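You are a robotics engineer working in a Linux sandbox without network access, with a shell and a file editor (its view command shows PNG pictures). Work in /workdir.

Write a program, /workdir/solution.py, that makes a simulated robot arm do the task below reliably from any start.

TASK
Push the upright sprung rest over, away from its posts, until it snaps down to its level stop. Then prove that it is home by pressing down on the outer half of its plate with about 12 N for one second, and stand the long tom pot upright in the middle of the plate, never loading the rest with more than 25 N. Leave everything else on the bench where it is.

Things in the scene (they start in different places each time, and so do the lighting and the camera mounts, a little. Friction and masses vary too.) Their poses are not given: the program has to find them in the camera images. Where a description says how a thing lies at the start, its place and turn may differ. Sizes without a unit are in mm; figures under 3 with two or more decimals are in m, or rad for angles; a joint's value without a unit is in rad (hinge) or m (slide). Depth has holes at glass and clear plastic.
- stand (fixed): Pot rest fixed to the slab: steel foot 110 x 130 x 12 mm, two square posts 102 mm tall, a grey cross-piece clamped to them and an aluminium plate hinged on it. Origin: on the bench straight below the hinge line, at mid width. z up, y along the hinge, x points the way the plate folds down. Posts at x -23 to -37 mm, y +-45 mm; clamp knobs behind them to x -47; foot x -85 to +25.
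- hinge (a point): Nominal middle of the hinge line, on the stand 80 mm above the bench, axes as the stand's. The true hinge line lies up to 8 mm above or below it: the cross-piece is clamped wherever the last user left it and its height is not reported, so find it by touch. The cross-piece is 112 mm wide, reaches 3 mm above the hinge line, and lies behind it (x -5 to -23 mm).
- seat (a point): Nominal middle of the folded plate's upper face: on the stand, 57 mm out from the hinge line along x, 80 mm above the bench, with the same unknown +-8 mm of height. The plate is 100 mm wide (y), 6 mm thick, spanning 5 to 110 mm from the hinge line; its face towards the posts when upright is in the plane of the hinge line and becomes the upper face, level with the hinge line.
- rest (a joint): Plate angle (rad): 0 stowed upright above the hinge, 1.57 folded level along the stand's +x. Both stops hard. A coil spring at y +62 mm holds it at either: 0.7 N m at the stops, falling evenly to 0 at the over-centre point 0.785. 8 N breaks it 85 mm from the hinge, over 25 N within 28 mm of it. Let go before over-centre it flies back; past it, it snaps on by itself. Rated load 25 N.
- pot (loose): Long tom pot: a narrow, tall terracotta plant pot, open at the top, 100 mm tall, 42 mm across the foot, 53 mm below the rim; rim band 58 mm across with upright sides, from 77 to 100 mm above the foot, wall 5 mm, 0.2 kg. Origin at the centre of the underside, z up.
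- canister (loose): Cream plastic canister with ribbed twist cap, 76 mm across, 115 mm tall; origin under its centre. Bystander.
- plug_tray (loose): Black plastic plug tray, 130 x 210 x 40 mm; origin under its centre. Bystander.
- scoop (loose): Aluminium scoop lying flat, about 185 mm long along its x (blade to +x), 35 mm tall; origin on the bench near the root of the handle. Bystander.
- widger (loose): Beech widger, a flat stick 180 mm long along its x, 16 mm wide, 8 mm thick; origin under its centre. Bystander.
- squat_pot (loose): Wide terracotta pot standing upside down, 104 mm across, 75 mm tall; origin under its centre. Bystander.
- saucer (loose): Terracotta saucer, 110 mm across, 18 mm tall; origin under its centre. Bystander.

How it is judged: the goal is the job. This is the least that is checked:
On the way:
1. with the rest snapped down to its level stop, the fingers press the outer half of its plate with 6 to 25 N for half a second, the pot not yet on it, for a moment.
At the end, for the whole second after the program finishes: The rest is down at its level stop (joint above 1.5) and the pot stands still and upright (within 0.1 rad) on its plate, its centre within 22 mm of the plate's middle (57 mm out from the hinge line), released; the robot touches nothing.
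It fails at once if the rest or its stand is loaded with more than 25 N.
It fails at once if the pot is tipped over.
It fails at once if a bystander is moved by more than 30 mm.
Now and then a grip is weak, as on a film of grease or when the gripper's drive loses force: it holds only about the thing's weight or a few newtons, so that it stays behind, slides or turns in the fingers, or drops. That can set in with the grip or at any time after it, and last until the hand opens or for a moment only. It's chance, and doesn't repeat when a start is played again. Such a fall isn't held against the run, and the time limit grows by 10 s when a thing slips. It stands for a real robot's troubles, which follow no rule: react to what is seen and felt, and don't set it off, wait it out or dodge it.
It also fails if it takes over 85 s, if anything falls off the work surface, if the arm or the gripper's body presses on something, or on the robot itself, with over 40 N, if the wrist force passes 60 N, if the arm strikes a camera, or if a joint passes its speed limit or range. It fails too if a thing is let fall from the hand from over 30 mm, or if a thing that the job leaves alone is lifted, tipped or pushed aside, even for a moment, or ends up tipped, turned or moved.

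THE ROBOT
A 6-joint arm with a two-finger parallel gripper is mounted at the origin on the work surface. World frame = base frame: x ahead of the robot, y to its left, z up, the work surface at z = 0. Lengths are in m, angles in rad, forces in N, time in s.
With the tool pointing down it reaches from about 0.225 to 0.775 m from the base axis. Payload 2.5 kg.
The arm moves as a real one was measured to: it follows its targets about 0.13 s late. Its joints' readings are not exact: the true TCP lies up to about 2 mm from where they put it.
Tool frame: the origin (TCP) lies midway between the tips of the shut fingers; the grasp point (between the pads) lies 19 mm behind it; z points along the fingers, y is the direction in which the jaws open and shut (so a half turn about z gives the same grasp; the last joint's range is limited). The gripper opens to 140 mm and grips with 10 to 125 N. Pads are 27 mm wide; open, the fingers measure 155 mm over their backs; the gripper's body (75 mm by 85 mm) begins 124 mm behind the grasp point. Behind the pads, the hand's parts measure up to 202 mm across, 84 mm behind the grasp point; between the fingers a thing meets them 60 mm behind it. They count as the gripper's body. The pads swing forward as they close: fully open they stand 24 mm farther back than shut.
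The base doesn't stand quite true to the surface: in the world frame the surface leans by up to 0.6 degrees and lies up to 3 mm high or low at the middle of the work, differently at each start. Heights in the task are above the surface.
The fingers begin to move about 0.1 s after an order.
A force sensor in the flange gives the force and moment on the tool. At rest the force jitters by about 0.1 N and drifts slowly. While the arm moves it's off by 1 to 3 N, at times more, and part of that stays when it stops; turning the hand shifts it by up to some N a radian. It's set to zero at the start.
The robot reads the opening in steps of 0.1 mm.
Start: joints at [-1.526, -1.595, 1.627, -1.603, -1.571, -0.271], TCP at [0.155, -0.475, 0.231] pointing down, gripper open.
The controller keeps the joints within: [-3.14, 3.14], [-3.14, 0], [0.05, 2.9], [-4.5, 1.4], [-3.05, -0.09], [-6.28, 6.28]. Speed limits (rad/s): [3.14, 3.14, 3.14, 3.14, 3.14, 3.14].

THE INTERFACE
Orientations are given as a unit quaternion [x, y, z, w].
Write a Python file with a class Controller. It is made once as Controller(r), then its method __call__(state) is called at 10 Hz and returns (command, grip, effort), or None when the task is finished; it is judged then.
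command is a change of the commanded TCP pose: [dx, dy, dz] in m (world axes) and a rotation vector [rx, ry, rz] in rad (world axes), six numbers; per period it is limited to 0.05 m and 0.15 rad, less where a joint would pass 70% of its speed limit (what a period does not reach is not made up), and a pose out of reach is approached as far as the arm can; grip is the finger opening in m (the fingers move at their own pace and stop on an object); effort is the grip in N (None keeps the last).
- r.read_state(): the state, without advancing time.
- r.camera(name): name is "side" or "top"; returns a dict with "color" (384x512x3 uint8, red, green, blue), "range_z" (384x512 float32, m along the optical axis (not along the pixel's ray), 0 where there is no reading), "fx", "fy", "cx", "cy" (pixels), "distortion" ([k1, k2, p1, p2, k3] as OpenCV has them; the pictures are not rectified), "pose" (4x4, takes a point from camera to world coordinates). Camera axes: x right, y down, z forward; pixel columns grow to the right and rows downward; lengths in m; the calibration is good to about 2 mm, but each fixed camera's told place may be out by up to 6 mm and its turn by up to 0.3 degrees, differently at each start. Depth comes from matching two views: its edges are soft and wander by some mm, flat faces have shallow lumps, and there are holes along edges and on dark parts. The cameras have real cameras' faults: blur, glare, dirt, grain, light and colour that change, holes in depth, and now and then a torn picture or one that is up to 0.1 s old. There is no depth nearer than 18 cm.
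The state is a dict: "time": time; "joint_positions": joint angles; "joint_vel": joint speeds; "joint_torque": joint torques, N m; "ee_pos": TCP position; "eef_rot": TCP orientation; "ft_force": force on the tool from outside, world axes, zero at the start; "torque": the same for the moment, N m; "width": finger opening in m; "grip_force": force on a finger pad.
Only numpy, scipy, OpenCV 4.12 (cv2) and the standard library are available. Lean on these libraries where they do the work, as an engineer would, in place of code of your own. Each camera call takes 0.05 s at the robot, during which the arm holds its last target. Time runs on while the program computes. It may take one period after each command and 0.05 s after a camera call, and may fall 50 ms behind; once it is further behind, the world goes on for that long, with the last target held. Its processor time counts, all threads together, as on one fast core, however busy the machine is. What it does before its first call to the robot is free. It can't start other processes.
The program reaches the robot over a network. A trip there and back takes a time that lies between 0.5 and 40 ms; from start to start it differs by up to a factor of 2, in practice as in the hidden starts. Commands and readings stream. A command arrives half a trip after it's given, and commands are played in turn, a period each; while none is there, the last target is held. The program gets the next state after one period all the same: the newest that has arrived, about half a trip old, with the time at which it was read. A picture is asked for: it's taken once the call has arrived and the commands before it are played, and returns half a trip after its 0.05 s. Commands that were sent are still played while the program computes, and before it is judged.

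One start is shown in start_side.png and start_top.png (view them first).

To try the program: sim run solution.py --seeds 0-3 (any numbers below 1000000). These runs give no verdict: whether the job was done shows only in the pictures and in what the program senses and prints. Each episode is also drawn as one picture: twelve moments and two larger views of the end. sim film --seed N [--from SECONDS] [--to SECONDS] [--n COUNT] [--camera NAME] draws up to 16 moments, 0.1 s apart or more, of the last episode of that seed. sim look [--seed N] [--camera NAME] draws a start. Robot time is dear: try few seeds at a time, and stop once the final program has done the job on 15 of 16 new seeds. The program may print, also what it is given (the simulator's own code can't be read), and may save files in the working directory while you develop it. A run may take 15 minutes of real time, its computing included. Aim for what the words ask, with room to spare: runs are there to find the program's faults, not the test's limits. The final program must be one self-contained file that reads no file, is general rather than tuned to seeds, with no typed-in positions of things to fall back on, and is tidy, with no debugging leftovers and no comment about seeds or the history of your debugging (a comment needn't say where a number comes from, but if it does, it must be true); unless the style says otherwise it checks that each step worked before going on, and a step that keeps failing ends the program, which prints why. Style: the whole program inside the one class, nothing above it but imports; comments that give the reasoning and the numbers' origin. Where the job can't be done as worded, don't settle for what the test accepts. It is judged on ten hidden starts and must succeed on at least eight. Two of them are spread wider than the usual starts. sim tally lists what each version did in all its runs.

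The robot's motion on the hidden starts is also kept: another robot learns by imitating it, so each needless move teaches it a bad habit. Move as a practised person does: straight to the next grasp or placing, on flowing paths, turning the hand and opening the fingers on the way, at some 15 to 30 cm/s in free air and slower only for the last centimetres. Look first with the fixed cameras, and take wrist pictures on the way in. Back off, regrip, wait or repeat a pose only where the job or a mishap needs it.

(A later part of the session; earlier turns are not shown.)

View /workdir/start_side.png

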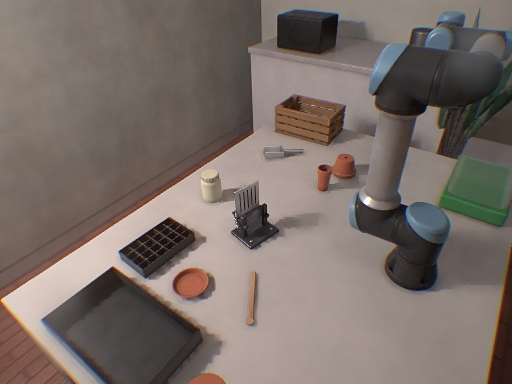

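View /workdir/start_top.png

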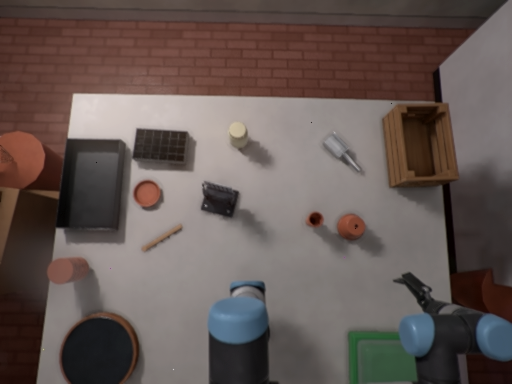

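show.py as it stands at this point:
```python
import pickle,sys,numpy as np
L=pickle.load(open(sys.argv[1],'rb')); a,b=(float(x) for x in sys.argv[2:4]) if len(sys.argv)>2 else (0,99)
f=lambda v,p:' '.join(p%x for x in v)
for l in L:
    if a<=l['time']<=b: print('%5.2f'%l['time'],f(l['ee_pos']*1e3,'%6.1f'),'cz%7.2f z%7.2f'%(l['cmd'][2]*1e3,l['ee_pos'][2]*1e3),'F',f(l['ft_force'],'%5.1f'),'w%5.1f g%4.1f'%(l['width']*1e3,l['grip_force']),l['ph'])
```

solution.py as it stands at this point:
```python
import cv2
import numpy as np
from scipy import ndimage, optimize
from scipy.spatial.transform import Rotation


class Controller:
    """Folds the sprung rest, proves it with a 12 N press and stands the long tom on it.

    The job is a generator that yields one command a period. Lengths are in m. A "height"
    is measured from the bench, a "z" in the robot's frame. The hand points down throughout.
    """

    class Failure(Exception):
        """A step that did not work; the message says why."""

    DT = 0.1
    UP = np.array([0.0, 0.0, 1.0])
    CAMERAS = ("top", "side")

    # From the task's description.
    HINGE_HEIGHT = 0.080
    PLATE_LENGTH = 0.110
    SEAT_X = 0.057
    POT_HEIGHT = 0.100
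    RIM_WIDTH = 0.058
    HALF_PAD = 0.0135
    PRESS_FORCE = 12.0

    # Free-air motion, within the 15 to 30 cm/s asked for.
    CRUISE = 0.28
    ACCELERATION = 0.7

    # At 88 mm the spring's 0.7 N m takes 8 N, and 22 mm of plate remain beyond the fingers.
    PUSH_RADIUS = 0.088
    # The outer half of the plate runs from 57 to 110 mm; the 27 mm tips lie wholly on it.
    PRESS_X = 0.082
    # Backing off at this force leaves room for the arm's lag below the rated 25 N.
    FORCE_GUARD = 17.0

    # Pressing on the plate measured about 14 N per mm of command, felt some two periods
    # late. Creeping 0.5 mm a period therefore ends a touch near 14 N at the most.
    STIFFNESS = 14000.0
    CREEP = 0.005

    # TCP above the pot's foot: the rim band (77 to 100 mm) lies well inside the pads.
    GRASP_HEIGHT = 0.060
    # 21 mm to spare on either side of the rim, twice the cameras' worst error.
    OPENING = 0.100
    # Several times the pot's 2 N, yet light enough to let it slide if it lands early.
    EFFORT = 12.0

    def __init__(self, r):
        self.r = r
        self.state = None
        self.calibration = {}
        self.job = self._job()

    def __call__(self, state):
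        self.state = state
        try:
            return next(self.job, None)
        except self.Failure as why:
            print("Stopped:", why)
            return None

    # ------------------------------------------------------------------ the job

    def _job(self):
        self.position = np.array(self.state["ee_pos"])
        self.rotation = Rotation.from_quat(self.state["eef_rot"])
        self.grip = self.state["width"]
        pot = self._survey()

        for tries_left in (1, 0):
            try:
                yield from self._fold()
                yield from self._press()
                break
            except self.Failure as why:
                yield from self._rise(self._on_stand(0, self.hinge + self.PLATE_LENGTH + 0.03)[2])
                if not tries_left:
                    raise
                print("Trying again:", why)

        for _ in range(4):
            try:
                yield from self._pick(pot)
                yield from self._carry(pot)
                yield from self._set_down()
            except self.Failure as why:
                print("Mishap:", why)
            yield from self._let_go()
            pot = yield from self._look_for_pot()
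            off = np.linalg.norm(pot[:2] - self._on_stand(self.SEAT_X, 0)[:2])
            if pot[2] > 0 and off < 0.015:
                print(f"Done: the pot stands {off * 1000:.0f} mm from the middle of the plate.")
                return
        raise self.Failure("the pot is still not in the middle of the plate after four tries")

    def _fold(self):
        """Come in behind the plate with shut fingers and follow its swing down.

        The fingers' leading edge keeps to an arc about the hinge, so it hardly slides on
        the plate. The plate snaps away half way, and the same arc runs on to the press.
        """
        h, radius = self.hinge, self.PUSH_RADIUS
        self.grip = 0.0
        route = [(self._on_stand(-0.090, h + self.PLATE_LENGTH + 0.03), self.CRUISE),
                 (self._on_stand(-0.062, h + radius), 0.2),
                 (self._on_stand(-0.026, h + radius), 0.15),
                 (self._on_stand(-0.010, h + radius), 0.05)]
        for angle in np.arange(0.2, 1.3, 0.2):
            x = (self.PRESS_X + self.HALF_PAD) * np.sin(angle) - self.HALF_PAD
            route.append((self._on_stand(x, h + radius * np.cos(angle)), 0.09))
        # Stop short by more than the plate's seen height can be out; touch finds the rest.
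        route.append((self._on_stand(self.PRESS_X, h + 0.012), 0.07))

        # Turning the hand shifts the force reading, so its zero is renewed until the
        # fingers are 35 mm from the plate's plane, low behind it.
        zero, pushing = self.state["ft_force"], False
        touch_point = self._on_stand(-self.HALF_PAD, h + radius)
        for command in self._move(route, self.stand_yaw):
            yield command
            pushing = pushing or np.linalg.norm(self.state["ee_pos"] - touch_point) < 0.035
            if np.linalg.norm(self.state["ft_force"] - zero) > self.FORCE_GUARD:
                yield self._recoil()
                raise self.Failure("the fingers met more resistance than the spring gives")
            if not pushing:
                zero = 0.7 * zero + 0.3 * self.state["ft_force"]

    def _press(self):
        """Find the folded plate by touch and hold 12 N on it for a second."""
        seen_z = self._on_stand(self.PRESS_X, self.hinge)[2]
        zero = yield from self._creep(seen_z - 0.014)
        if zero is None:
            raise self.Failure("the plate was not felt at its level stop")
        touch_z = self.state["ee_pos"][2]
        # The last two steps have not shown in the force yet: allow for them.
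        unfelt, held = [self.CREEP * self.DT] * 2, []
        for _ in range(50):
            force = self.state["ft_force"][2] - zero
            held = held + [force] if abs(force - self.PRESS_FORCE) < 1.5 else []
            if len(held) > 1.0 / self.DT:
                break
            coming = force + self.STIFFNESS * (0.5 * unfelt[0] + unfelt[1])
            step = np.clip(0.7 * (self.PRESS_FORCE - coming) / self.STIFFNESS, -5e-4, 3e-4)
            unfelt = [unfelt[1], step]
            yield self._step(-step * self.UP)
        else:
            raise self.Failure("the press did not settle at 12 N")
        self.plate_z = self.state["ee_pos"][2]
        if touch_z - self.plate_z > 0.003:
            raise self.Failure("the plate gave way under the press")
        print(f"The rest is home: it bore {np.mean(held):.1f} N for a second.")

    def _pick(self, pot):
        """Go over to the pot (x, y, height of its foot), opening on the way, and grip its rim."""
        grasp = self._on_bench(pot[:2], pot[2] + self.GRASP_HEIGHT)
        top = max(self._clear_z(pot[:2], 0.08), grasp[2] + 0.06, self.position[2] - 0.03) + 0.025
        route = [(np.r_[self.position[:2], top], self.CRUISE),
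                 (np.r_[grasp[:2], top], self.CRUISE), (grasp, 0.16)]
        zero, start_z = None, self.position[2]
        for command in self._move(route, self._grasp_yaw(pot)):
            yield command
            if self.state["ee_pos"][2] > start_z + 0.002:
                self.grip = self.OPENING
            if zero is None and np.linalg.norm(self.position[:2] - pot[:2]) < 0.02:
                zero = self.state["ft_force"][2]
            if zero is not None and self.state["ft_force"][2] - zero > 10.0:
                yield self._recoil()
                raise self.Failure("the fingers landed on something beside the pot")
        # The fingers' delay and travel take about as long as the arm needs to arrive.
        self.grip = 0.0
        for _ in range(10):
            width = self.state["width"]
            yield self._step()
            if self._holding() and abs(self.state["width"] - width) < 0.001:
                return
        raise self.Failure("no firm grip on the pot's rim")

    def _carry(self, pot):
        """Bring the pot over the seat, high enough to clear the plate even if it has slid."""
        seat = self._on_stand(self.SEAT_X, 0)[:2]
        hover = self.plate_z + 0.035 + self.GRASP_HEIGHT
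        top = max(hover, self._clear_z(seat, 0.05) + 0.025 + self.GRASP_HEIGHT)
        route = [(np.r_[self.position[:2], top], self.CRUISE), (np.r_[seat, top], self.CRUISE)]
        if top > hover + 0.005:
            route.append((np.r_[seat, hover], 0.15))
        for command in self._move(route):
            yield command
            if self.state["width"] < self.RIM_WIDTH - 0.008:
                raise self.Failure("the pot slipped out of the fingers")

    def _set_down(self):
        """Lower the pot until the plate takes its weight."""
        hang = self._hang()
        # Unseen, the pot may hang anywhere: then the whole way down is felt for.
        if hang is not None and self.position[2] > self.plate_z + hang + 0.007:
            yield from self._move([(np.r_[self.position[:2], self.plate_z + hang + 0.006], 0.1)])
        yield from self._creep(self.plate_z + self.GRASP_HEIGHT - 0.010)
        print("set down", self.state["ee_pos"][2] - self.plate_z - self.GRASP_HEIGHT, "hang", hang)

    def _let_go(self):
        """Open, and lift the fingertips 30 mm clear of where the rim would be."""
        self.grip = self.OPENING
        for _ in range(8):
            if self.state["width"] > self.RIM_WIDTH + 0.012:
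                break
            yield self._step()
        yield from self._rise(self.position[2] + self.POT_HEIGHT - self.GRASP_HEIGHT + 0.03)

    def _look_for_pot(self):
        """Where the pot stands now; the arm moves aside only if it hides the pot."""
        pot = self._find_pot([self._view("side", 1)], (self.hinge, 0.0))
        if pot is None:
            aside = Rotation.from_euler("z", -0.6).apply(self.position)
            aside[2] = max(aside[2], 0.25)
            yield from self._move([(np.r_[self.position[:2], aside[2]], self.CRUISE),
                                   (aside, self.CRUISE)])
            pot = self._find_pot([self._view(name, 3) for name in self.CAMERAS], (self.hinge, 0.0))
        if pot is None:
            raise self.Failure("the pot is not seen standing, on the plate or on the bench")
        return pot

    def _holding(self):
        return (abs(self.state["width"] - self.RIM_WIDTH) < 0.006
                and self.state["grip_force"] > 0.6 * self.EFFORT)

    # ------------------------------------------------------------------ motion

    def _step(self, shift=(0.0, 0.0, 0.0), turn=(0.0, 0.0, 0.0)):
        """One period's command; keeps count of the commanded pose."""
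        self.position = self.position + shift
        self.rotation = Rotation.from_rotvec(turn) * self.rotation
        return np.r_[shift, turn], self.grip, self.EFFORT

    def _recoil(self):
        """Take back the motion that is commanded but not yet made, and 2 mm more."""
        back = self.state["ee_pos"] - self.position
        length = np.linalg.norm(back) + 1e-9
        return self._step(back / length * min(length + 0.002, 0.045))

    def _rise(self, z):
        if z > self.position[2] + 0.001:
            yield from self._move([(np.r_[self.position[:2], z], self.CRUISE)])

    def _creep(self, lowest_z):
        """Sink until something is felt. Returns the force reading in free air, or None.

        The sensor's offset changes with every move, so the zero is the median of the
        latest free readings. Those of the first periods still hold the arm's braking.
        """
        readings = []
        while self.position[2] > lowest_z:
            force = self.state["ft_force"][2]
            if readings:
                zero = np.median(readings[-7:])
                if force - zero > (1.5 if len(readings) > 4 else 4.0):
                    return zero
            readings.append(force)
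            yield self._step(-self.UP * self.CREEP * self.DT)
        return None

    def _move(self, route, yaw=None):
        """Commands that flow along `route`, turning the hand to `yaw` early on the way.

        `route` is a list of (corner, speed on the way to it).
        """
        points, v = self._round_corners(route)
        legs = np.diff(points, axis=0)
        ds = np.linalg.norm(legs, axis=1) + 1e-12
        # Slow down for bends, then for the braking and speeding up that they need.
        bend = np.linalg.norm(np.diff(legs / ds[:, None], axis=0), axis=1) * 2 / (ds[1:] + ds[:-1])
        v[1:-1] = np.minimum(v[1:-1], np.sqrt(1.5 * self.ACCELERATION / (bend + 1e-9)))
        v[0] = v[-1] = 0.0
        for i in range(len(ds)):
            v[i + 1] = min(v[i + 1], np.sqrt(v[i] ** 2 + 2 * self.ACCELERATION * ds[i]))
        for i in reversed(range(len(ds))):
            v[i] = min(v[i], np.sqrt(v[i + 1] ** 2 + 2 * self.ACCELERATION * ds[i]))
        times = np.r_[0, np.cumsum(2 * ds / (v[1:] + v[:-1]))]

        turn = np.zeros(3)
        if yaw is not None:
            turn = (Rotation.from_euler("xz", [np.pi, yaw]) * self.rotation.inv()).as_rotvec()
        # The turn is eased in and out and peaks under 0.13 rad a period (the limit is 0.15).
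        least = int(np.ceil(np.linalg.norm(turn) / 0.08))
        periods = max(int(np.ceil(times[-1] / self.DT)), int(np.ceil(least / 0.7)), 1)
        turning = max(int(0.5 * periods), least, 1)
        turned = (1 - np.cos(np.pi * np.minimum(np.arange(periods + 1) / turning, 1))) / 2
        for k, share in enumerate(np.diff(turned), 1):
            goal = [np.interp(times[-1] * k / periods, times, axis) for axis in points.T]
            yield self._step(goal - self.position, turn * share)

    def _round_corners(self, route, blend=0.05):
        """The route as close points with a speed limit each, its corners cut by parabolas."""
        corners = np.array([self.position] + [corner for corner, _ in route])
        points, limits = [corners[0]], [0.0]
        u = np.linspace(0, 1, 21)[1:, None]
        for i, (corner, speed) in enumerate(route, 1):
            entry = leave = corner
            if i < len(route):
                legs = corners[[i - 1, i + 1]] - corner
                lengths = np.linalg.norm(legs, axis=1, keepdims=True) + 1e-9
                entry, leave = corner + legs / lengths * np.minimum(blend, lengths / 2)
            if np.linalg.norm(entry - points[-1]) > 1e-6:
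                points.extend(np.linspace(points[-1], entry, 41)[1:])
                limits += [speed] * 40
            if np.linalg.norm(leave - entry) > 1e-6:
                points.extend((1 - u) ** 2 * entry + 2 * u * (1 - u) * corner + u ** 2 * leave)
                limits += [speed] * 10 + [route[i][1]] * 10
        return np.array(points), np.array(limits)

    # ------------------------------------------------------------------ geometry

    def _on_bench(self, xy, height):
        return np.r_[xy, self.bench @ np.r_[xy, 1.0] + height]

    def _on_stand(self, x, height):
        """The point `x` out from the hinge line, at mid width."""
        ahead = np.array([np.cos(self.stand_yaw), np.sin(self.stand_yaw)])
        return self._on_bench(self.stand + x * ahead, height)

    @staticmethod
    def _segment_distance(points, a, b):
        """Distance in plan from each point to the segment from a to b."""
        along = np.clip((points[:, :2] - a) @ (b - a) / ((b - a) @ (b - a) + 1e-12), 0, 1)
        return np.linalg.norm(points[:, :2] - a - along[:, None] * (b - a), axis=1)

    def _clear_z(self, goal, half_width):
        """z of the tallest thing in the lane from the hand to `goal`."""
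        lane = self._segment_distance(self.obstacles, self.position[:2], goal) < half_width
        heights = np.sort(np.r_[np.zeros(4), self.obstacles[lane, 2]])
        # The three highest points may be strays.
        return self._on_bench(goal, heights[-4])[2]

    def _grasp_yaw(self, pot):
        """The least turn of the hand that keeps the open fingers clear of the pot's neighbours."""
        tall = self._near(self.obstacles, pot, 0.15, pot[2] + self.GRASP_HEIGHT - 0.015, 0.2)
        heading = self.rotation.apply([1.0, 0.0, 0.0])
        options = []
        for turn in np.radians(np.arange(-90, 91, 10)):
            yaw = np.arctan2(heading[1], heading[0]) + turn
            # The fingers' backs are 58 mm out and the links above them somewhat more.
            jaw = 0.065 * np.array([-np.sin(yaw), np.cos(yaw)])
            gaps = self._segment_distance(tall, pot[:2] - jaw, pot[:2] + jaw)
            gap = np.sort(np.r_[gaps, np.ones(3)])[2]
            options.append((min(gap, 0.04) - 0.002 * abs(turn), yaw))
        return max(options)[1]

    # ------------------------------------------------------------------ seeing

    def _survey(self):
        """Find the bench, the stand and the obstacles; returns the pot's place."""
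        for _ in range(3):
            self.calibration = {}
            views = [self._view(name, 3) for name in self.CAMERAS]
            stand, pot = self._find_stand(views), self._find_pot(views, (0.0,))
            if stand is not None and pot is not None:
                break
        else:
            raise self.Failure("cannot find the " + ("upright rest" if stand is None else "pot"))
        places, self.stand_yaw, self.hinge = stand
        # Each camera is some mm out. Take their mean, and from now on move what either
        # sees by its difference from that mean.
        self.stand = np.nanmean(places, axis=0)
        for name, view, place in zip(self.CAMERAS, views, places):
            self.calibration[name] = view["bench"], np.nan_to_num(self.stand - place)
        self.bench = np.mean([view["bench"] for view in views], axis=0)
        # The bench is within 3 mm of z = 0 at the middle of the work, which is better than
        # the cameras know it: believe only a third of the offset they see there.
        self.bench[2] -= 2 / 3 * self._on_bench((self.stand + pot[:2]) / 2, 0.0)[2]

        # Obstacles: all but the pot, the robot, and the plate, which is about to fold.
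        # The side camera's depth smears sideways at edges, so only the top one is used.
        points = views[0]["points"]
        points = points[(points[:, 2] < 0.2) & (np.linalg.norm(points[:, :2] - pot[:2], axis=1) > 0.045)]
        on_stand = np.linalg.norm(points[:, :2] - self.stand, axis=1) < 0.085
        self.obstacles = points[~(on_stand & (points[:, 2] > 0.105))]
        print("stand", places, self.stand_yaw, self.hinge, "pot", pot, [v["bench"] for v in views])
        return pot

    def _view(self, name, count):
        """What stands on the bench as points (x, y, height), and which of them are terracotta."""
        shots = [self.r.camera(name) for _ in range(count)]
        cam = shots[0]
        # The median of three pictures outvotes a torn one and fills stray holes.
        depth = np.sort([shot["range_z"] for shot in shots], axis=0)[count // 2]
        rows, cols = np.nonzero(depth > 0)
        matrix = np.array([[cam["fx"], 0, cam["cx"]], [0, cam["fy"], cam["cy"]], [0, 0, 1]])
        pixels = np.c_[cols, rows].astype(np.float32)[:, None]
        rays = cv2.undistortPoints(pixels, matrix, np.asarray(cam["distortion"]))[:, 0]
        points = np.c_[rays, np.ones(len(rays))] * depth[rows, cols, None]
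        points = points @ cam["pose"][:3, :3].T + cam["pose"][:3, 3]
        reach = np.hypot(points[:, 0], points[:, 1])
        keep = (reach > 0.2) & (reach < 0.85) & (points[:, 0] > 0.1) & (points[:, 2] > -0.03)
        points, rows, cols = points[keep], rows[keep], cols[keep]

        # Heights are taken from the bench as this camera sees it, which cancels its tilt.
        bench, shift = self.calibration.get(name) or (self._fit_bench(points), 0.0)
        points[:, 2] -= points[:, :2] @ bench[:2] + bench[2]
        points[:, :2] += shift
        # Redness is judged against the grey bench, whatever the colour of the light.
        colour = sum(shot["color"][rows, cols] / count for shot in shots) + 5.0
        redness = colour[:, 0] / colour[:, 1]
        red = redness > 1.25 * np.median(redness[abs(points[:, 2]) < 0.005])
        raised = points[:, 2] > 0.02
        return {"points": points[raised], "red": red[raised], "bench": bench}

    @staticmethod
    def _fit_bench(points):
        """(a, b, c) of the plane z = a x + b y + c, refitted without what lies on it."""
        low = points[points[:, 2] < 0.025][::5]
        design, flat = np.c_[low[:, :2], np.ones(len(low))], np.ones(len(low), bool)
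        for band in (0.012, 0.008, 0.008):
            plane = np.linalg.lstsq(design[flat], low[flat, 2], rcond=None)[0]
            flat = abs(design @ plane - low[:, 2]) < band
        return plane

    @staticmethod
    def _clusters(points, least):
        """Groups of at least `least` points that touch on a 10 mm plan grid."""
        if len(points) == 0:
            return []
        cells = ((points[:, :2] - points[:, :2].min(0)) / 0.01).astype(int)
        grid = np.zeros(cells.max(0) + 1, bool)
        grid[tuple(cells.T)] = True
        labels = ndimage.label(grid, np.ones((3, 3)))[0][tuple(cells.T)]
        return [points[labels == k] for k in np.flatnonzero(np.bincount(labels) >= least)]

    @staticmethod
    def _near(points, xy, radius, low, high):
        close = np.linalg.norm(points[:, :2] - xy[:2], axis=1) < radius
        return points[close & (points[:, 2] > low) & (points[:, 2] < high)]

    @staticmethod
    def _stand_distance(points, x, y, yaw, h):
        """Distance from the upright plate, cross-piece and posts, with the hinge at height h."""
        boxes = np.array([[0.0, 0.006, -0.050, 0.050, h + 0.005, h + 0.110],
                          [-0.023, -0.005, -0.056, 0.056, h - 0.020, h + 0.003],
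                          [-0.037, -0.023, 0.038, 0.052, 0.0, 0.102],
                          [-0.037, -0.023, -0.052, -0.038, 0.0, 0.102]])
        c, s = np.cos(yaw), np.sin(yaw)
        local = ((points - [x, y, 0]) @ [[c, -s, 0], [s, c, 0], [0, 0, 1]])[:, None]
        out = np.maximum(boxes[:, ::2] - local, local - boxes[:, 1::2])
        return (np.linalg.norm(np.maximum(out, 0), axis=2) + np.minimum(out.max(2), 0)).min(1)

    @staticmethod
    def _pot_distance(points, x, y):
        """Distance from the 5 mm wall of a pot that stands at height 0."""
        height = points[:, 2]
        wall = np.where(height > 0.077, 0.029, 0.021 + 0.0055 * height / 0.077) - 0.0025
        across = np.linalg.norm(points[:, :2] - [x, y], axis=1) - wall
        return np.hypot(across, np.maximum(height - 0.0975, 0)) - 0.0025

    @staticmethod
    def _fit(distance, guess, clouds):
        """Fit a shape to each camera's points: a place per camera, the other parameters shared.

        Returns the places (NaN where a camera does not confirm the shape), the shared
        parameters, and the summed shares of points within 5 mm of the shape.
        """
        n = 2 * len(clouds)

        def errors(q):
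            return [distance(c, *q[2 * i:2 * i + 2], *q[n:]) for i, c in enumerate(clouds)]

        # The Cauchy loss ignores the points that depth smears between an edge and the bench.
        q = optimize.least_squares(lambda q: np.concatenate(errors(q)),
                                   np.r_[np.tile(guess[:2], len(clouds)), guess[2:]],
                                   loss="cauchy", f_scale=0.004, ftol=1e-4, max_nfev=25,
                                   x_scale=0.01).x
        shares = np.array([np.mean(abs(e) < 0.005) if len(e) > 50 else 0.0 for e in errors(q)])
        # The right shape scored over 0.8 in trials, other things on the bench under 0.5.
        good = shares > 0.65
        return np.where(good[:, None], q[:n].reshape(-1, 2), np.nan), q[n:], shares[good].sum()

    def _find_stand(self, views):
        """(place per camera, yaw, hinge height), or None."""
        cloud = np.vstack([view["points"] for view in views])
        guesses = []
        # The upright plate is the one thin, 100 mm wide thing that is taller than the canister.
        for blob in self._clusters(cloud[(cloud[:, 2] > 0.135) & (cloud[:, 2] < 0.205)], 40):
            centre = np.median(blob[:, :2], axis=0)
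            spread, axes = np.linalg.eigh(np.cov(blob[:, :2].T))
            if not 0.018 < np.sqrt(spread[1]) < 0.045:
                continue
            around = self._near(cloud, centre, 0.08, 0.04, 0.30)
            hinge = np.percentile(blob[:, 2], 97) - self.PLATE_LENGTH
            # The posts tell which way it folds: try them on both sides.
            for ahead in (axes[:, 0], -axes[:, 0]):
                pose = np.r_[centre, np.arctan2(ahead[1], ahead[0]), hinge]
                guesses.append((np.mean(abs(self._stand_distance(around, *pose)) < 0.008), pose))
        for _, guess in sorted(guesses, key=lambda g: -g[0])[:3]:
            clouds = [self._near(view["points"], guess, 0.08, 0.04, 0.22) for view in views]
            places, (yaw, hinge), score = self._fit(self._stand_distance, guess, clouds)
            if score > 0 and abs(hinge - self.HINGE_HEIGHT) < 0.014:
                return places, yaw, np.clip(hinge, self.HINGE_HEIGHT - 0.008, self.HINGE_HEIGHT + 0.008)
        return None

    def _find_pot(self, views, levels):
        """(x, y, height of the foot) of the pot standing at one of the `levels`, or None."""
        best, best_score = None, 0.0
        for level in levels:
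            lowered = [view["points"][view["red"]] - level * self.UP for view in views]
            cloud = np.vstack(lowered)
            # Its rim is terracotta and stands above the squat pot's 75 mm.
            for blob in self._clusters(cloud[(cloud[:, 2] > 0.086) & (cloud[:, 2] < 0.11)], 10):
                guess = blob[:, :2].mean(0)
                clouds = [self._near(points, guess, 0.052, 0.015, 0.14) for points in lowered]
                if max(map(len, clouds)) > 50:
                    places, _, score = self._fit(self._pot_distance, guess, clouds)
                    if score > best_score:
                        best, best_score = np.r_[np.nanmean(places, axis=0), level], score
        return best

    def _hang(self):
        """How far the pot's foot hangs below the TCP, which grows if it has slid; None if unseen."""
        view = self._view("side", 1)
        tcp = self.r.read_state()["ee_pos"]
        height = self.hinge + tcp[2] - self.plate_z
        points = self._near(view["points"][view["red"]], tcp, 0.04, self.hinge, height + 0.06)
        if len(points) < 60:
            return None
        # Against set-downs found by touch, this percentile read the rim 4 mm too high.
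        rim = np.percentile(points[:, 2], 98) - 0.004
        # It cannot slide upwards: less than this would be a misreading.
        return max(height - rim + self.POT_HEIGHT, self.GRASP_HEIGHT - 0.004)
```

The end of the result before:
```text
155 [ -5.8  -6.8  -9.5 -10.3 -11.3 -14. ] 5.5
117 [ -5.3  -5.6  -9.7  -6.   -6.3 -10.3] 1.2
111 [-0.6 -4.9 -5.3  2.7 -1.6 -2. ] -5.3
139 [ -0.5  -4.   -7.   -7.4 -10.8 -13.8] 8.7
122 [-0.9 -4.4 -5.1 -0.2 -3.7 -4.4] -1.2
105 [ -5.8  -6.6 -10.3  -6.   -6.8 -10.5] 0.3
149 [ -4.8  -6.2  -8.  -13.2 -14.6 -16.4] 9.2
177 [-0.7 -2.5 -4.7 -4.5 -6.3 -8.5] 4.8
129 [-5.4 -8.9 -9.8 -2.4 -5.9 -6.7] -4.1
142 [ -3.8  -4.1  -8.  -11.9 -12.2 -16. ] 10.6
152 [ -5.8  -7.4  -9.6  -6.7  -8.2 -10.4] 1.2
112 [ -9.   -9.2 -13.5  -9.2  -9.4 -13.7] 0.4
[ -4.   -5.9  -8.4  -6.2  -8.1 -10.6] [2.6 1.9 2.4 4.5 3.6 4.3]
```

```bash
cd /workdir; python3 - <<'E'
s=open('solution.py').read()
def rep(a,b):
    global s
    assert s.count(a)==1,a
    s=s.replace(a,b)
def between(a,b,new):
    global s
    i=s.index(a); j=s.index(b,i) if b else len(s); s=s[:i]+new+s[j:]
between('    def _hang(self):',None,'''    def _hang(self):
        """How far the pot's foot hangs below the TCP, which grows if it has slid; None if unseen."""
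        view = self._view("side", 1)
        tcp = self.r.read_state()["ee_pos"]
        height = self.hinge + tcp[2] - self.plate_z
        points = self._near(view["points"][view["red"]], tcp, 0.06, self.hinge - 0.01, height)
        if len(points) < 50:
            return None
        # Depth smears at the foot but its coloured outline is sharp, so slide each point
        # along its ray to the distance of the pot's near side before reading its height.
        rays = points - view["eye"]
        ranges = np.linalg.norm(rays[:, :2], axis=1)
        heights = view["eye"][2] + rays[:, 2] * np.median(ranges) / ranges
        # Against set-downs found by touch, the sixth lowest point lay 6 +- 2 mm above the foot.
        foot = np.sort(heights)[5] - 0.006
        # The pot cannot slide upwards.
        return max(height - foot, self.GRASP_HEIGHT)
''')
rep('''        return {"points": points[raised], "red": red[raised], "bench": bench}''','''        return {"points": points[raised], "red": red[raised], "bench": bench,
                "eye": cam["pose"][:3, 3]}''')
between('    def _carry(self, pot):','    def _holding(self):','''    def _carry(self):
        """Bring the pot over the seat, high enough to clear the plate even if it has slid."""
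        start, seat = self.position, self._on_stand(self.SEAT_X, 0)[:2]
        hover = self.plate_z + 0.035 + self.GRASP_HEIGHT
        top = max(hover, self._clear_z(seat, 0.05) + 0.025 + self.GRASP_HEIGHT)
        route = [(np.r_[start[:2], top], self.CRUISE), (np.r_[seat, top], self.CRUISE)]
        if top > hover + 0.005:
            route.append((np.r_[seat, hover], 0.15))
        for command in self._with_pot(self._move(route)):
            # A grip that fades on the way up is put back at once. Once the pot is under
            # way, the plate is the nearest safe place.
            yield command
            if not self._holding() and np.linalg.norm(self.position[:2] - start[:2]) < 0.005:
                yield from self._with_pot(self._move([(start, 0.15)]))
                raise self.Failure("the grip went weak during the lift")

    def _set_down(self):
        """Lower the pot until the plate takes its weight."""
        hang = self._hang()
        # Touch finds the last 7 mm, or the whole way if the pot's foot was not seen.
        if hang is not None and self.position[2] > self.plate_z + hang + 0.008:
            near = np.r_[self.position[:2], self.plate_z + hang + 0.007]
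            yield from self._with_pot(self._move([(near, 0.1)]))
        # In a weak grip the pot lands unfelt and slides up the pads. At the end of the
        # search it is on the plate either way, and the look afterwards confirms it.
        yield from self._with_pot(self._creep(self.plate_z + self.GRASP_HEIGHT - 0.010))

    def _let_go(self):
        """Open, and lift the fingertips 30 mm above the rim of a pot on the plate."""
        self.grip = self.OPENING
        for _ in range(10):
            if self.state["width"] > self.RIM_WIDTH + 0.012:
                break
            yield self._step()
        else:
            raise self.Failure("the fingers do not open")
        yield from self._rise(self.plate_z + self.POT_HEIGHT + 0.03)

    def _look_for_pot(self):
        """Where the pot stands now; the arm moves aside only if it hides the pot."""
        levels = (self.hinge, 0.0)
        for count in (1, 3):
            pot = self._find_pot([self._view("side", count)], levels)
            if pot is not None:
                return pot
        # Swing away from the side camera, which also uncovers the spot for the top one.
        aside = Rotation.from_euler("z", -0.6).apply(self.position)
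        yield from self._move([(aside + 0.04 * self.UP, self.CRUISE)])
        pot = self._find_pot([self._view(name, 3) for name in self.CAMERAS], levels)
        if pot is None:
            raise self.Failure("the pot is not seen standing, on the plate or on the bench")
        return pot

    def _with_pot(self, commands):
        """Pass commands on for as long as the rim keeps the fingers apart."""
        for command in commands:
            yield command
            if self.state["width"] < self.RIM_WIDTH - 0.008:
                raise self.Failure("the pot slipped out of the fingers")

''')
rep('''            # A grip that fades on the way up is put back at once. Once the pot is under
            # way, the plate is the nearest safe place.
            yield command
''','''            yield command
            # If the grip fades on the way up, the pot is put back at once. When it is
            # already under way, the plate is the nearest safe place.
''')
rep("self._carry(pot)","self._carry()")
between("        top = max(self._clear_z(pot[:2], 0.08)","        zero, start_z",'''        # The last 40 mm, past the rim, are straight down.
        top = max(self._clear_z(pot[:2], 0.08) + 0.025, grasp[2] + 0.085)
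        route = [(np.r_[self.position[:2], max(top, self.position[2])], self.CRUISE),
                 (np.r_[grasp[:2], top], self.CRUISE), (grasp, 0.16)]
''')
rep('''            if self.state["ee_pos"][2] > start_z + 0.002:
''','''            # Open only once off the plate, so that the tips do not scrape it.
            if self.state["ee_pos"][2] > start_z + 0.002:
''')
rep('''        route = [(self._on_stand(-0.090, h + self.PLATE_LENGTH + 0.03), self.CRUISE),
                 (self._on_stand(-0.062, h + radius), 0.2),
                 (self._on_stand(-0.026, h + radius), 0.15),
                 (self._on_stand(-0.010, h + radius), 0.05)]
''','''        behind = self._on_stand(-0.090, h + self.PLATE_LENGTH + 0.03)
        route = []
        # The hand cannot come nearer to the base than 0.225 m: bend the way round that.
        line = np.linspace(self.position, behind, 21)[1:-1]
        reach = np.linalg.norm(line[:, :2], axis=1)
        if reach.min() < 0.26:
            widen = 0.29 / reach.min()
            route.append((line[reach.argmin()] * [widen, widen, 1.0], self.CRUISE))
        # Contact is due at x = -13.5 mm; the slow stretch covers the cameras' error.
        route += [(behind, self.CRUISE),
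                  (self._on_stand(-0.062, h + radius), 0.2),
                  (self._on_stand(-0.026, h + radius), 0.15),
                  (self._on_stand(-0.010, h + radius), 0.05)]
''')
rep('''        # Stop short by more than the plate's seen height can be out; touch finds the rest.
''','''        # Touch found the plate up to 6 mm above its seen height: stop short by twice that.
''')
rep('''        # Turning the hand shifts the force reading, so its zero is renewed until the
        # fingers are 35 mm from the plate's plane, low behind it.
''','''        # Turning the hand shifts the force reading, so its zero is renewed until the
        # fingers are within 35 mm of touching.
''')
between('    def _survey(self):','        self.bench = np.mean','''    def _survey(self):
        """Find the bench, the stand and the obstacles; returns the pot's place."""
        for _ in range(3):
            views = [self._view(name, 3) for name in self.CAMERAS]
            stand = self._find_stand(views)
            if stand is None:
                continue
            places, self.stand_yaw, self.hinge = stand
            # Each camera is some mm out. Take their mean, and from now on shift what either
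            # sees by its difference from that mean.
            self.stand = np.nanmean(places, axis=0)
            shifts = np.nan_to_num(self.stand - places)
            for view, shift in zip(views, shifts):
                view["points"][:, :2] += shift
            pot = self._find_pot(views, (0.0,))
            if pot is not None:
                break
        else:
            raise self.Failure("cannot find the " + ("upright rest" if stand is None else "pot"))
        for name, view, shift in zip(self.CAMERAS, views, shifts):
            self.calibration[name] = view["bench"], shift
''')
between("        points = views[0][\"points\"]\n","        return pot\n",'''        points = views[0]["points"]
        of_pot = np.linalg.norm(points[:, :2] - pot[:2], axis=1) < 0.045
        of_stand = np.linalg.norm(points[:, :2] - self.stand, axis=1) < 0.085
        self.obstacles = points[~of_pot & (points[:, 2] < np.where(of_stand, 0.105, 0.2))]
''')
open('solution.py','w').write(s)
w=open('wrap.txt').read()
w=w.replace('''if out is None: print("plate err", getattr(s,"plate_z",0)-s._on_stand(s.PRESS_X,s.hinge)[2], getattr(s,"plate_z",0));''','''if out is None: print("plate err %.4f"%(getattr(s,"plate_z",0)-s._on_stand(s.PRESS_X,s.hinge)[2]), "setdown", [round(l["ee_pos"][2]-s.plate_z,4) for l in s.log if l["ph"]=="_let_go"][:1], s.stand, round(s.stand_yaw,2));''')
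w+='''    def _hang(s):
        h=super()._hang(); print("hang",h); return h
'''
open('wrap.txt','w').write(w)
E
cat > fA.txt <<'E'
# pot gripped 20 mm higher than believed (as after a slide); seen
_B2=Controller
class Controller(_B2):
    def _pick(s,pot): yield from super()._pick(pot+[0,0,.02])
E
cat fA.txt > fB.txt; cat >> fB.txt <<'E'
    def _hang(s): return s.GRASP_HEIGHT
E
cat > fC.txt <<'E'
# first fold misses its press; first grip leaves the pot behind; second reads weak; side look hidden once
_B2=Controller
class Controller(_B2):
    n=0; m=0; k=0
    def _press(s):
        s.m+=1
        if s.m==1: raise s.Failure("injected")
        yield from super()._press()
    def _carry(s):
        s.n+=1; z=s.position[2]
        if s.n==1:
            s.grip=.061
            for _ in range(3): yield s._step()
        for i,c in enumerate(super()._carry()):
            if s.n==1 and s.state['ee_pos'][2]>z+.035: s.grip=0
            yield c
            if s.n==1 and s.grip>0: s.state=dict(s.state,grip_force=12.)
            if s.n==2 and i==3: s.state=dict(s.state,grip_force=2.)
    def _find_pot(s,v,l):
        if len(v)==1 and s.n==3: return None
        p=super()._find_pot(v,l); print('pot',p); return p
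E
for x in A B C; do cat solution.py wrap.txt f$x.txt > dev$x.py; done
sim run devA.py --seeds 13; sim run devB.py --seeds 14; sim run devC.py --seeds 15
```

```text
seed 13: ran (17.32 s, 0.07 s of it while the program computed)
  peaks (forces smoothed over 0.04 s; joint_speed as a share of its limit): {'wrist_N': 13.33, 'joint_speed': 0.22}
  printed:
    logs/1799214276549595531.pkl
    The rest is home: it bore 11.5 N for a second.
    hang 0.08144388678920272
    Done: the pot stands 6 mm from the middle of the plate.
    plate err 0.0016 setdown [np.float64(0.0809)] [ 0.4743 -0.1829] -0.15
seed 13 drawn, picture: /workdir/pics/film_20_13.png
1 run
seed 14: ran (17.4 s)
  peaks (forces smoothed over 0.04 s; joint_speed as a share of its limit): {'wrist_N': 22.82, 'joint_speed': 0.25}
  printed:
    logs/1799214297286237163.pkl
    The rest is home: it bore 11.7 N for a second.
    Done: the pot stands 3 mm from the middle of the plate.
    plate err 0.0036 setdown [np.float64(0.0524)] [ 0.4481 -0.0679] 0.28
seed 14 drawn, picture: /workdir/pics/film_21_14.png
1 run
seed 15: ran (34.15 s, 0.11 s of it while the program computed)
  peaks (forces smoothed over 0.04 s; joint_speed as a share of its limit): {'wrist_N': 13.16, 'joint_speed': 0.35}
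  printed:
    pot [ 0.512  -0.2196  0.    ]
    logs/1799214318164739565.pkl
    Trying again: injected
    The rest is home: it bore 11.7 N for a second.
    Mishap: the pot slipped out of the fingers
    pot [ 0.5119 -0.2214  0.    ]
    Mishap: the grip went weak during the lift
    pot [ 0.5097 -0.2199  0.    ]
    hang 0.06407234670585393
    pot [0.4878 0.2109 0.0852]
    Done: the pot stands 2 mm from the middle of the plate.
    plate err 0.0003 setdown [np.float64(0.0829)] [0.4323 0.2292] -0.31
seed 15 drawn, picture: /workdir/pics/film_22_15.png
1 run
```

```bash
cd /workdir; python3 show.py logs/1799214297286237163.pkl 11.5 20 | cut -c1-110; python3 show.py logs/1799214318164739565.pkl 5 27 | awk 'NR%3==0' | cut -c1-110
```

View /workdir/pics/film_22_15.png

```text
11.52  503.0  -52.2  168.6 cz 150.67 z 168.63 F  -0.4   0.2  -2.0 w 56.8 g12.4 _set_down/_with_pot
11.62  502.8  -52.3  161.0 cz 148.15 z 161.03 F   1.6   0.5  -2.4 w 56.8 g12.4 _set_down/_with_pot
11.72  504.3  -53.5  155.9 cz 147.65 z 155.90 F   1.0  -3.2  23.4 w 56.8 g12.2 _set_down/_with_pot
11.82  504.3  -53.2  151.7 cz 147.15 z 151.72 F   1.9  -2.4  19.7 w 56.8 g10.8 _set_down/_with_pot
11.92  504.2  -53.0  149.9 cz 146.65 z 149.89 F   1.4  -1.4  18.6 w 56.8 g10.1 _set_down/_with_pot
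12.02  504.1  -53.0  149.1 cz 146.15 z 149.10 F   1.0  -1.7  19.0 w 56.8 g 9.9 _set_down/_with_pot
12.12  504.2  -53.0  148.6 cz 145.65 z 148.63 F   0.8  -1.0  20.0 w 56.8 g10.0 _set_down/_with_pot
12.22  504.2  -53.0  148.1 cz 145.15 z 148.13 F   0.9  -1.2  19.6 w 56.8 g 9.9 _set_down/_with_pot
12.32  504.2  -53.0  147.6 cz 144.65 z 147.62 F   1.0  -0.6  19.9 w 56.8 g 9.9 _set_down/_with_pot
12.42  504.2  -53.0  147.1 cz 144.15 z 147.11 F   0.7  -1.3  19.9 w 56.8 g 9.9 _set_down/_with_pot
12.52  504.2  -53.0  146.6 cz 143.65 z 146.61 F   0.9  -0.7  20.3 w 56.8 g 9.9 _set_down/_with_pot
12.62  504.2  -53.0  146.1 cz 143.15 z 146.11 F   1.3  -1.0  19.9 w 56.8 g 9.9 _set_down/_with_pot
12.72  504.2  -53.0  145.6 cz 142.65 z 145.62 F   1.0  -0.8  20.2 w 56.8 g10.0 _set_down/_with_pot
12.82  504.2  -52.9  145.1 cz 142.15 z 145.10 F   0.8  -0.8  20.3 w 56.8 g10.0 _set_down/_with_pot
12.92  504.2  -52.9  144.6 cz 141.65 z 144.59 F   0.2  -0.5  20.2 w 56.8 g 9.9 _set_down/_with_pot
13.02  504.2  -52.9  144.1 cz 141.15 z 144.10 F   0.6  -0.1  19.8 w 56.8 g 9.9 _set_down/_with_pot
13.12  504.2  -52.9  143.6 cz 140.65 z 143.59 F   0.4   0.2  19.9 w 56.8 g10.0 _set_down/_with_pot
13.22  504.2  -52.9  143.1 cz 140.15 z 143.10 F   0.6  -0.3  20.4 w 56.8 g10.0 _set_down/_with_pot
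13.32  504.2  -52.9  142.6 cz 139.65 z 142.60 F  -0.0  -0.4  20.3 w 56.8 g10.0 _set_down/_with_pot
13.42  504.2  -52.9  142.1 cz 139.15 z 142.09 F  -0.2  -0.1  19.4 w 56.8 g10.0 _set_down/_with_pot
13.52  504.2  -52.9  141.6 cz 138.65 z 141.58 F   0.4  -0.2  20.1 w 56.6 g 9.9 _set_down/_with_pot
13.62  504.2  -52.9  141.1 cz 138.15 z 141.08 F   0.5  -0.6  20.2 w 56.6 g10.0 _set_down/_with_pot
13.72  504.2  -52.9  140.6 cz 137.65 z 140.57 F   1.1  -1.1  20.0 w 56.6 g10.0 _set_down/_with_pot
13.82  504.1  -52.9  140.1 cz 137.15 z 140.07 F   0.9  -0.3  19.7 w 56.6 g10.0 _set_down/_with_pot
13.92  504.1  -52.9  139.6 cz 136.65 z 139.56 F   0.8  -0.7  19.3 w 56.6 g 9.9 _set_down/_with_pot
14.02  504.1  -52.9  139.1 cz 136.15 z 139.05 F   0.4  -0.2  19.5 w 56.6 g 9.9 _set_down/_with_pot
14.12  504.1  -52.9  138.5 cz 135.65 z 138.52 F   1.2  -0.3  18.2 w 56.6 g 9.9 _set_down/_with_pot
14.22  504.1  -52.9  138.0 cz 135.15 z 137.98 F   1.3  -0.2  18.2 w 56.6 g 9.9 _set_down/_with_pot
14.32  504.1  -52.9  137.5 cz 134.65 z 137.49 F   0.9   0.2  19.8 w 56.6 g10.0 _set_down/_with_pot
14.42  504.1  -52.9  137.0 cz 134.15 z 137.05 F   1.1  -0.1  19.5 w 56.6 g10.0 _set_down/_with_pot
14.52  504.1  -52.9  136.5 cz 133.65 z 136.55 F   0.7  -0.3  19.0 w 56.6 g 9.9 _set_down/_with_pot
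14.62  504.1  -52.9  136.1 cz 133.15 z 136.06 F   0.5   0.2  19.0 w 56.6 g 9.9 _set_down/_with_pot
14.72  504.1  -52.9  135.5 cz 132.65 z 135.55 F   0.9  -0.2  19.2 w 56.6 g 9.9 _set_down/_with_pot
14.82  504.1  -52.9  135.0 cz 132.15 z 135.04 F   1.1  -0.1  19.5 w 56.6 g 9.9 _set_down/_with_pot
14.92  504.1  -52.9  134.5 cz 131.65 z 134.54 F   0.6   0.0  19.9 w 56.6 g 9.9 _set_down/_with_pot
15.02  504.1  -52.8  134.0 cz 131.15 z 134.05 F   0.4  -0.4  19.7 w 56.6 g 9.9 _set_down/_with_pot
15.12  504.1  -52.8  133.5 cz 131.15 z 133.54 F   1.3  -0.2  20.5 w 56.6 g10.0 _let_go
15.22  504.1  -52.8  133.1 cz 131.15 z 133.06 F   0.3  -0.3  20.4 w 56.6 g 9.9 _let_go
15.32  503.0  -52.4  131.5 cz 134.49 z 131.54 F   0.7   0.5  -0.2 w 72.7 g 0.0 _let_go/_rise/_move
15.42  502.8  -52.3  131.4 cz 144.23 z 131.36 F   0.5   0.1   0.1 w 97.6 g 0.0 _let_go/_rise/_move
15.52  502.8  -52.3  133.8 cz 160.55 z 133.76 F   1.1  -0.3  -0.4 w100.0 g 0.0 _let_go/_rise/_move
15.62  502.7  -52.3  141.2 cz 181.76 z 141.17 F   0.5   0.6  -1.4 w100.0 g 0.0 _let_go/_rise/_move
15.72  502.9  -52.3  154.7 cz 198.07 z 154.75 F  -0.6   0.1  -2.0 w100.0 g 0.0 _let_go/_rise/_move
15.82  503.1  -52.4  173.3 cz 207.81 z 173.27 F  -1.2   2.3   0.0 w100.0 g 0.0 _let_go/_rise/_move
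15.92  503.3  -52.4  190.7 cz 211.15 z 190.67 F   0.7   0.3  -0.1 w100.0 g 0.0 _let_go/_rise/_move
16.02  503.2  -52.4  202.8 cz 211.15 z 202.84 F   0.1   0.2   0.6 w100.0 g 0.0 
 5.27  485.5  212.3  145.7 cz 129.65 z 145.69 F  -1.3  -0.3   0.4 w  0.0 g 0.0 _fold
 5.57  500.6  207.5  124.4 cz 107.95 z 124.39 F  -1.7   1.0  -0.3 w  0.0 g 0.0 _fold
 5.87  508.6  204.9  103.9 cz 101.26 z 103.86 F  -1.8  -0.4  -0.1 w  0.0 g 0.0 _rise/_move
 6.17  510.2  204.3  108.7 cz 148.96 z 108.70 F  -1.8  -0.3  -0.1 w  0.0 g 0.0 _rise/_move
 6.47  510.8  204.4  166.7 cz 213.53 z 166.73 F  -0.4  -0.8  -1.0 w  0.0 g 0.0 _rise/_move
 6.77  510.8  204.4  218.9 cz 226.26 z 218.88 F  -2.5   0.6   0.7 w  0.0 g 0.0 _fold
 7.07  499.7  207.7  226.1 cz 226.32 z 226.09 F  -0.7  -0.4   1.2 w  0.0 g 0.0 _fold
 7.37  442.0  226.4  226.5 cz 226.06 z 226.49 F  -0.9  -1.5   0.9 w  0.0 g 0.0 _fold
 7.67  373.8  248.1  223.4 cz 203.20 z 223.40 F  -3.8  -0.5   1.1 w  0.0 g 0.0 _fold
 7.97  366.0  250.5  193.1 cz 174.35 z 193.14 F  -3.3   0.5  -0.6 w  0.0 g 0.0 _fold
 8.27  399.1  239.7  174.7 cz 174.30 z 174.70 F  -1.6   0.1   0.4 w  0.0 g 0.0 _fold
 8.57  416.5  234.2  174.2 cz 173.41 z 174.24 F  -2.3  -0.3  -0.1 w  0.0 g 0.0 _fold
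 8.87  435.6  228.2  172.4 cz 167.09 z 172.39 F  -2.1  -0.2   1.1 w  0.0 g 0.0 _fold
 9.17  459.2  220.7  164.6 cz 154.52 z 164.64 F  -1.2  -0.1   0.2 w  0.0 g 0.0 _fold
 9.47  480.3  213.9  150.7 cz 136.13 z 150.70 F  -2.1  -0.1   0.4 w  0.0 g 0.0 _fold
 9.77  496.8  208.7  131.2 cz 114.10 z 131.17 F  -1.7  -0.7  -0.2 w  0.0 g 0.0 _fold
10.07  506.7  205.5  109.8 cz  98.07 z 109.83 F  -0.9   0.6   1.0 w  0.0 g 0.0 _fold
10.37  510.3  204.3   97.9 cz  96.57 z  97.95 F  -1.7  -0.2   0.3 w  0.0 g 0.0 _press/_press/_creep
10.67  510.4  204.3   96.2 cz  95.07 z  96.23 F  -1.7   0.0   0.1 w  0.0 g 0.0 _press/_press/_creep
10.97  510.4  204.3   94.7 cz  93.57 z  94.73 F  -2.2   0.3   0.4 w  0.0 g 0.0 _press/_press/_creep
11.27  510.4  204.3   93.2 cz  92.07 z  93.23 F  -1.9  -0.3   0.8 w  0.0 g 0.0 _press/_press/_creep
11.57  510.4  204.3   91.7 cz  90.57 z  91.73 F  -1.7  -0.3   0.6 w  0.0 g 0.0 _press/_press/_creep
11.87  510.4  204.3   90.2 cz  89.07 z  90.23 F  -1.4  -0.6   0.9 w  0.0 g 0.0 _press/_press/_creep
12.17  510.4  204.3   88.7 cz  87.57 z  88.73 F  -2.1  -0.7   0.6 w  0.0 g 0.0 _press/_press/_creep
12.47  510.4  204.3   87.2 cz  86.07 z  87.24 F  -1.6  -0.3   1.0 w  0.0 g 0.0 _press/_press/_creep
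12.77  510.5  204.4   86.4 cz  85.85 z  86.40 F  -7.1  -1.3  13.1 w  0.0 g 6.1 _press/_press
13.07  510.5  204.4   86.4 cz  85.75 z  86.42 F  -6.9  -1.1  12.8 w  0.0 g 6.0 _press/_press
13.37  510.5  204.4   86.4 cz  85.73 z  86.41 F  -7.1  -1.0  12.9 w  0.0 g 5.9 _press/_press
13.67  510.5  204.4   86.4 cz  85.69 z  86.39 F  -7.1  -0.7  12.5 w  0.0 g 5.9 _press/_press
13.97  510.5  204.4   86.4 cz  89.03 z  86.40 F  -6.8  -1.1  12.6 w  0.0 g 6.0 _pick
14.27  510.2  204.3   96.7 cz 128.94 z  96.72 F  -1.8   0.2  -0.6 w -0.0 g 0.0 _pick
14.57  510.8  187.0  134.2 cz 141.49 z 134.15 F  -2.6   0.2   1.3 w 68.2 g 0.0 _pick
14.87  511.2  114.0  141.5 cz 141.49 z 141.46 F  -1.2  -0.5   1.0 w100.0 g 0.0 _pick
15.17  511.5   32.4  141.5 cz 141.49 z 141.54 F  -2.1   1.5   0.7 w100.0 g 0.0 _pick
15.47  511.8  -49.3  141.5 cz 141.49 z 141.52 F  -2.4  -0.2   2.2 w100.0 g 0.0 _pick
15.77  512.1 -131.1  141.5 cz 138.46 z 141.54 F  -2.5   0.9  -1.2 w100.0 g 0.0 _pick
16.07  512.3 -202.2  131.3 cz 100.52 z 131.30 F  -2.7  -0.9   2.0 w100.0 g 0.0 _pick
16.37  512.1 -219.3   89.9 cz  59.81 z  89.94 F  -1.7   1.0  -0.4 w100.0 g 0.0 _pick
16.67  511.9 -219.5   58.4 cz  56.49 z  58.44 F  -1.7  -0.4   0.9 w100.0 g 0.0 _pick
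16.97  512.1 -219.6   56.7 cz  56.49 z  56.66 F  -1.4  -0.4   2.6 w 57.7 g11.8 _carry
17.27  511.9 -219.6   56.5 cz  59.98 z  56.47 F  -1.4  -0.4   0.3 w 60.9 g 0.1 _carry
17.57  511.8 -219.5   68.0 cz 111.78 z  67.98 F  -1.5  -1.2  -2.1 w 60.9 g 0.1 _carry
17.87  512.3 -219.0  130.2 cz 175.01 z 130.18 F  -3.4   0.7  -0.5 w 60.9 g 0.0 _carry
18.17  510.4 -185.1  178.0 cz 181.12 z 178.00 F  -1.8   1.1   1.3 w 17.9 g 0.0 _let_go
18.47  509.5 -176.5  181.1 cz 183.95 z 181.11 F  -1.4  -0.2   0.4 w 81.8 g 0.0 _let_go/_rise/_move
18.77  509.3 -176.4  190.4 cz 213.56 z 190.42 F  -1.8  -0.1  -1.2 w100.0 g 0.0 _let_go/_rise/_move
19.13  509.6 -176.7  215.7 cz 204.90 z 215.66 F  -2.2   0.3   0.4 w100.0 g 0.0 _pick
19.43  510.5 -189.9  194.3 cz 148.56 z 194.29 F  -1.6   0.6   1.7 w100.0 g 0.0 _pick
19.73  511.7 -215.8  137.7 cz 100.79 z 137.68 F  -2.6  -0.7   0.1 w100.0 g 0.0 _pick
20.03  512.1 -221.4   90.2 cz  59.83 z  90.24 F  -1.7  -0.8   1.0 w100.0 g 0.0 _pick
20.33  511.8 -221.3   58.4 cz  56.47 z  58.43 F  -1.5   0.5   0.6 w100.0 g 0.0 _pick
20.63  512.1 -221.3   56.7 cz  59.98 z  56.67 F  -1.6   0.9   4.1 w 57.7 g11.7 _carry
20.93  511.6 -221.2   67.8 cz 112.07 z  67.83 F  -1.8  -0.1  -3.0 w 57.7 g12.3 _carry
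21.23  512.4 -221.7  107.3 cz  84.27 z 107.26 F  -1.4  -0.5  -0.3 w 57.7 g12.4 _carry
21.53  511.9 -221.3   74.6 cz  56.47 z  74.58 F  -1.0   0.2  -2.0 w 57.7 g12.3 _carry
21.83  511.8 -221.3   56.7 cz  60.10 z  56.74 F  -2.1   0.3   0.7 w 75.8 g 0.0 _let_go/_rise/_move
22.13  511.8 -221.3   67.6 cz 109.30 z  67.56 F  -1.2  -1.0  -1.8 w100.0 g 0.0 _let_go/_rise/_move
22.43  512.3 -221.6  127.8 cz 186.65 z 127.84 F  -0.0  -0.0   0.6 w100.0 g 0.0 _let_go/_rise/_move
22.73  512.3 -221.7  196.7 cz 216.40 z 196.67 F  -1.8  -0.1  -0.1 w100.0 g 0.0 _let_go/_rise/_move
23.11  512.0 -221.4  213.4 cz 188.24 z 213.39 F  -1.4  -0.1   1.3 w100.0 g 0.0 _pick
23.41  511.1 -220.8  173.0 cz 128.94 z 173.00 F  -1.2   1.2   0.6 w100.0 g 0.0 _pick
23.71  510.0 -220.0  118.9 cz  83.57 z 118.86 F  -1.7   0.1   1.6 w100.0 g 0.0 _pick
24.01  509.8 -219.9   74.2 cz  56.48 z  74.19 F  -2.1   1.1   0.2 w100.0 g 0.0 _pick
24.31  509.6 -219.8   56.8 cz  56.48 z  56.78 F  -1.9   0.3   0.2 w 81.8 g 0.0 _pick
24.61  509.7 -219.9   56.8 cz  70.33 z  56.83 F  -2.0  -0.2  -2.3 w 57.7 g12.3 _carry
24.91  509.5 -219.7   82.8 cz 139.47 z  82.82 F  -1.7  -0.6  -3.3 w 57.7 g12.3 _carry
25.21  509.8 -214.3  153.0 cz 181.12 z 153.03 F  -0.5  -1.2  -0.1 w 57.7 g12.4 _carry
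25.51  506.8 -157.4  180.6 cz 181.40 z 180.56 F  -2.2  -0.6  -1.6 w 57.7 g12.4 _carry
25.81  502.3  -74.6  181.3 cz 181.40 z 181.26 F  -1.6  -0.7  -1.2 w 57.7 g12.4 _carry
26.11  497.9    8.7  181.2 cz 181.40 z 181.25 F  -1.3  -0.5  -0.1 w 57.7 g12.4 _carry
26.41  493.4   92.0  181.2 cz 181.40 z 181.20 F  -1.9  -1.0  -1.8 w 57.7 g12.4 _carry
26.71  489.0  171.8  181.3 cz 181.40 z 181.26 F  -1.8   0.4  -1.6 w 57.7 g12.4 _carry
```

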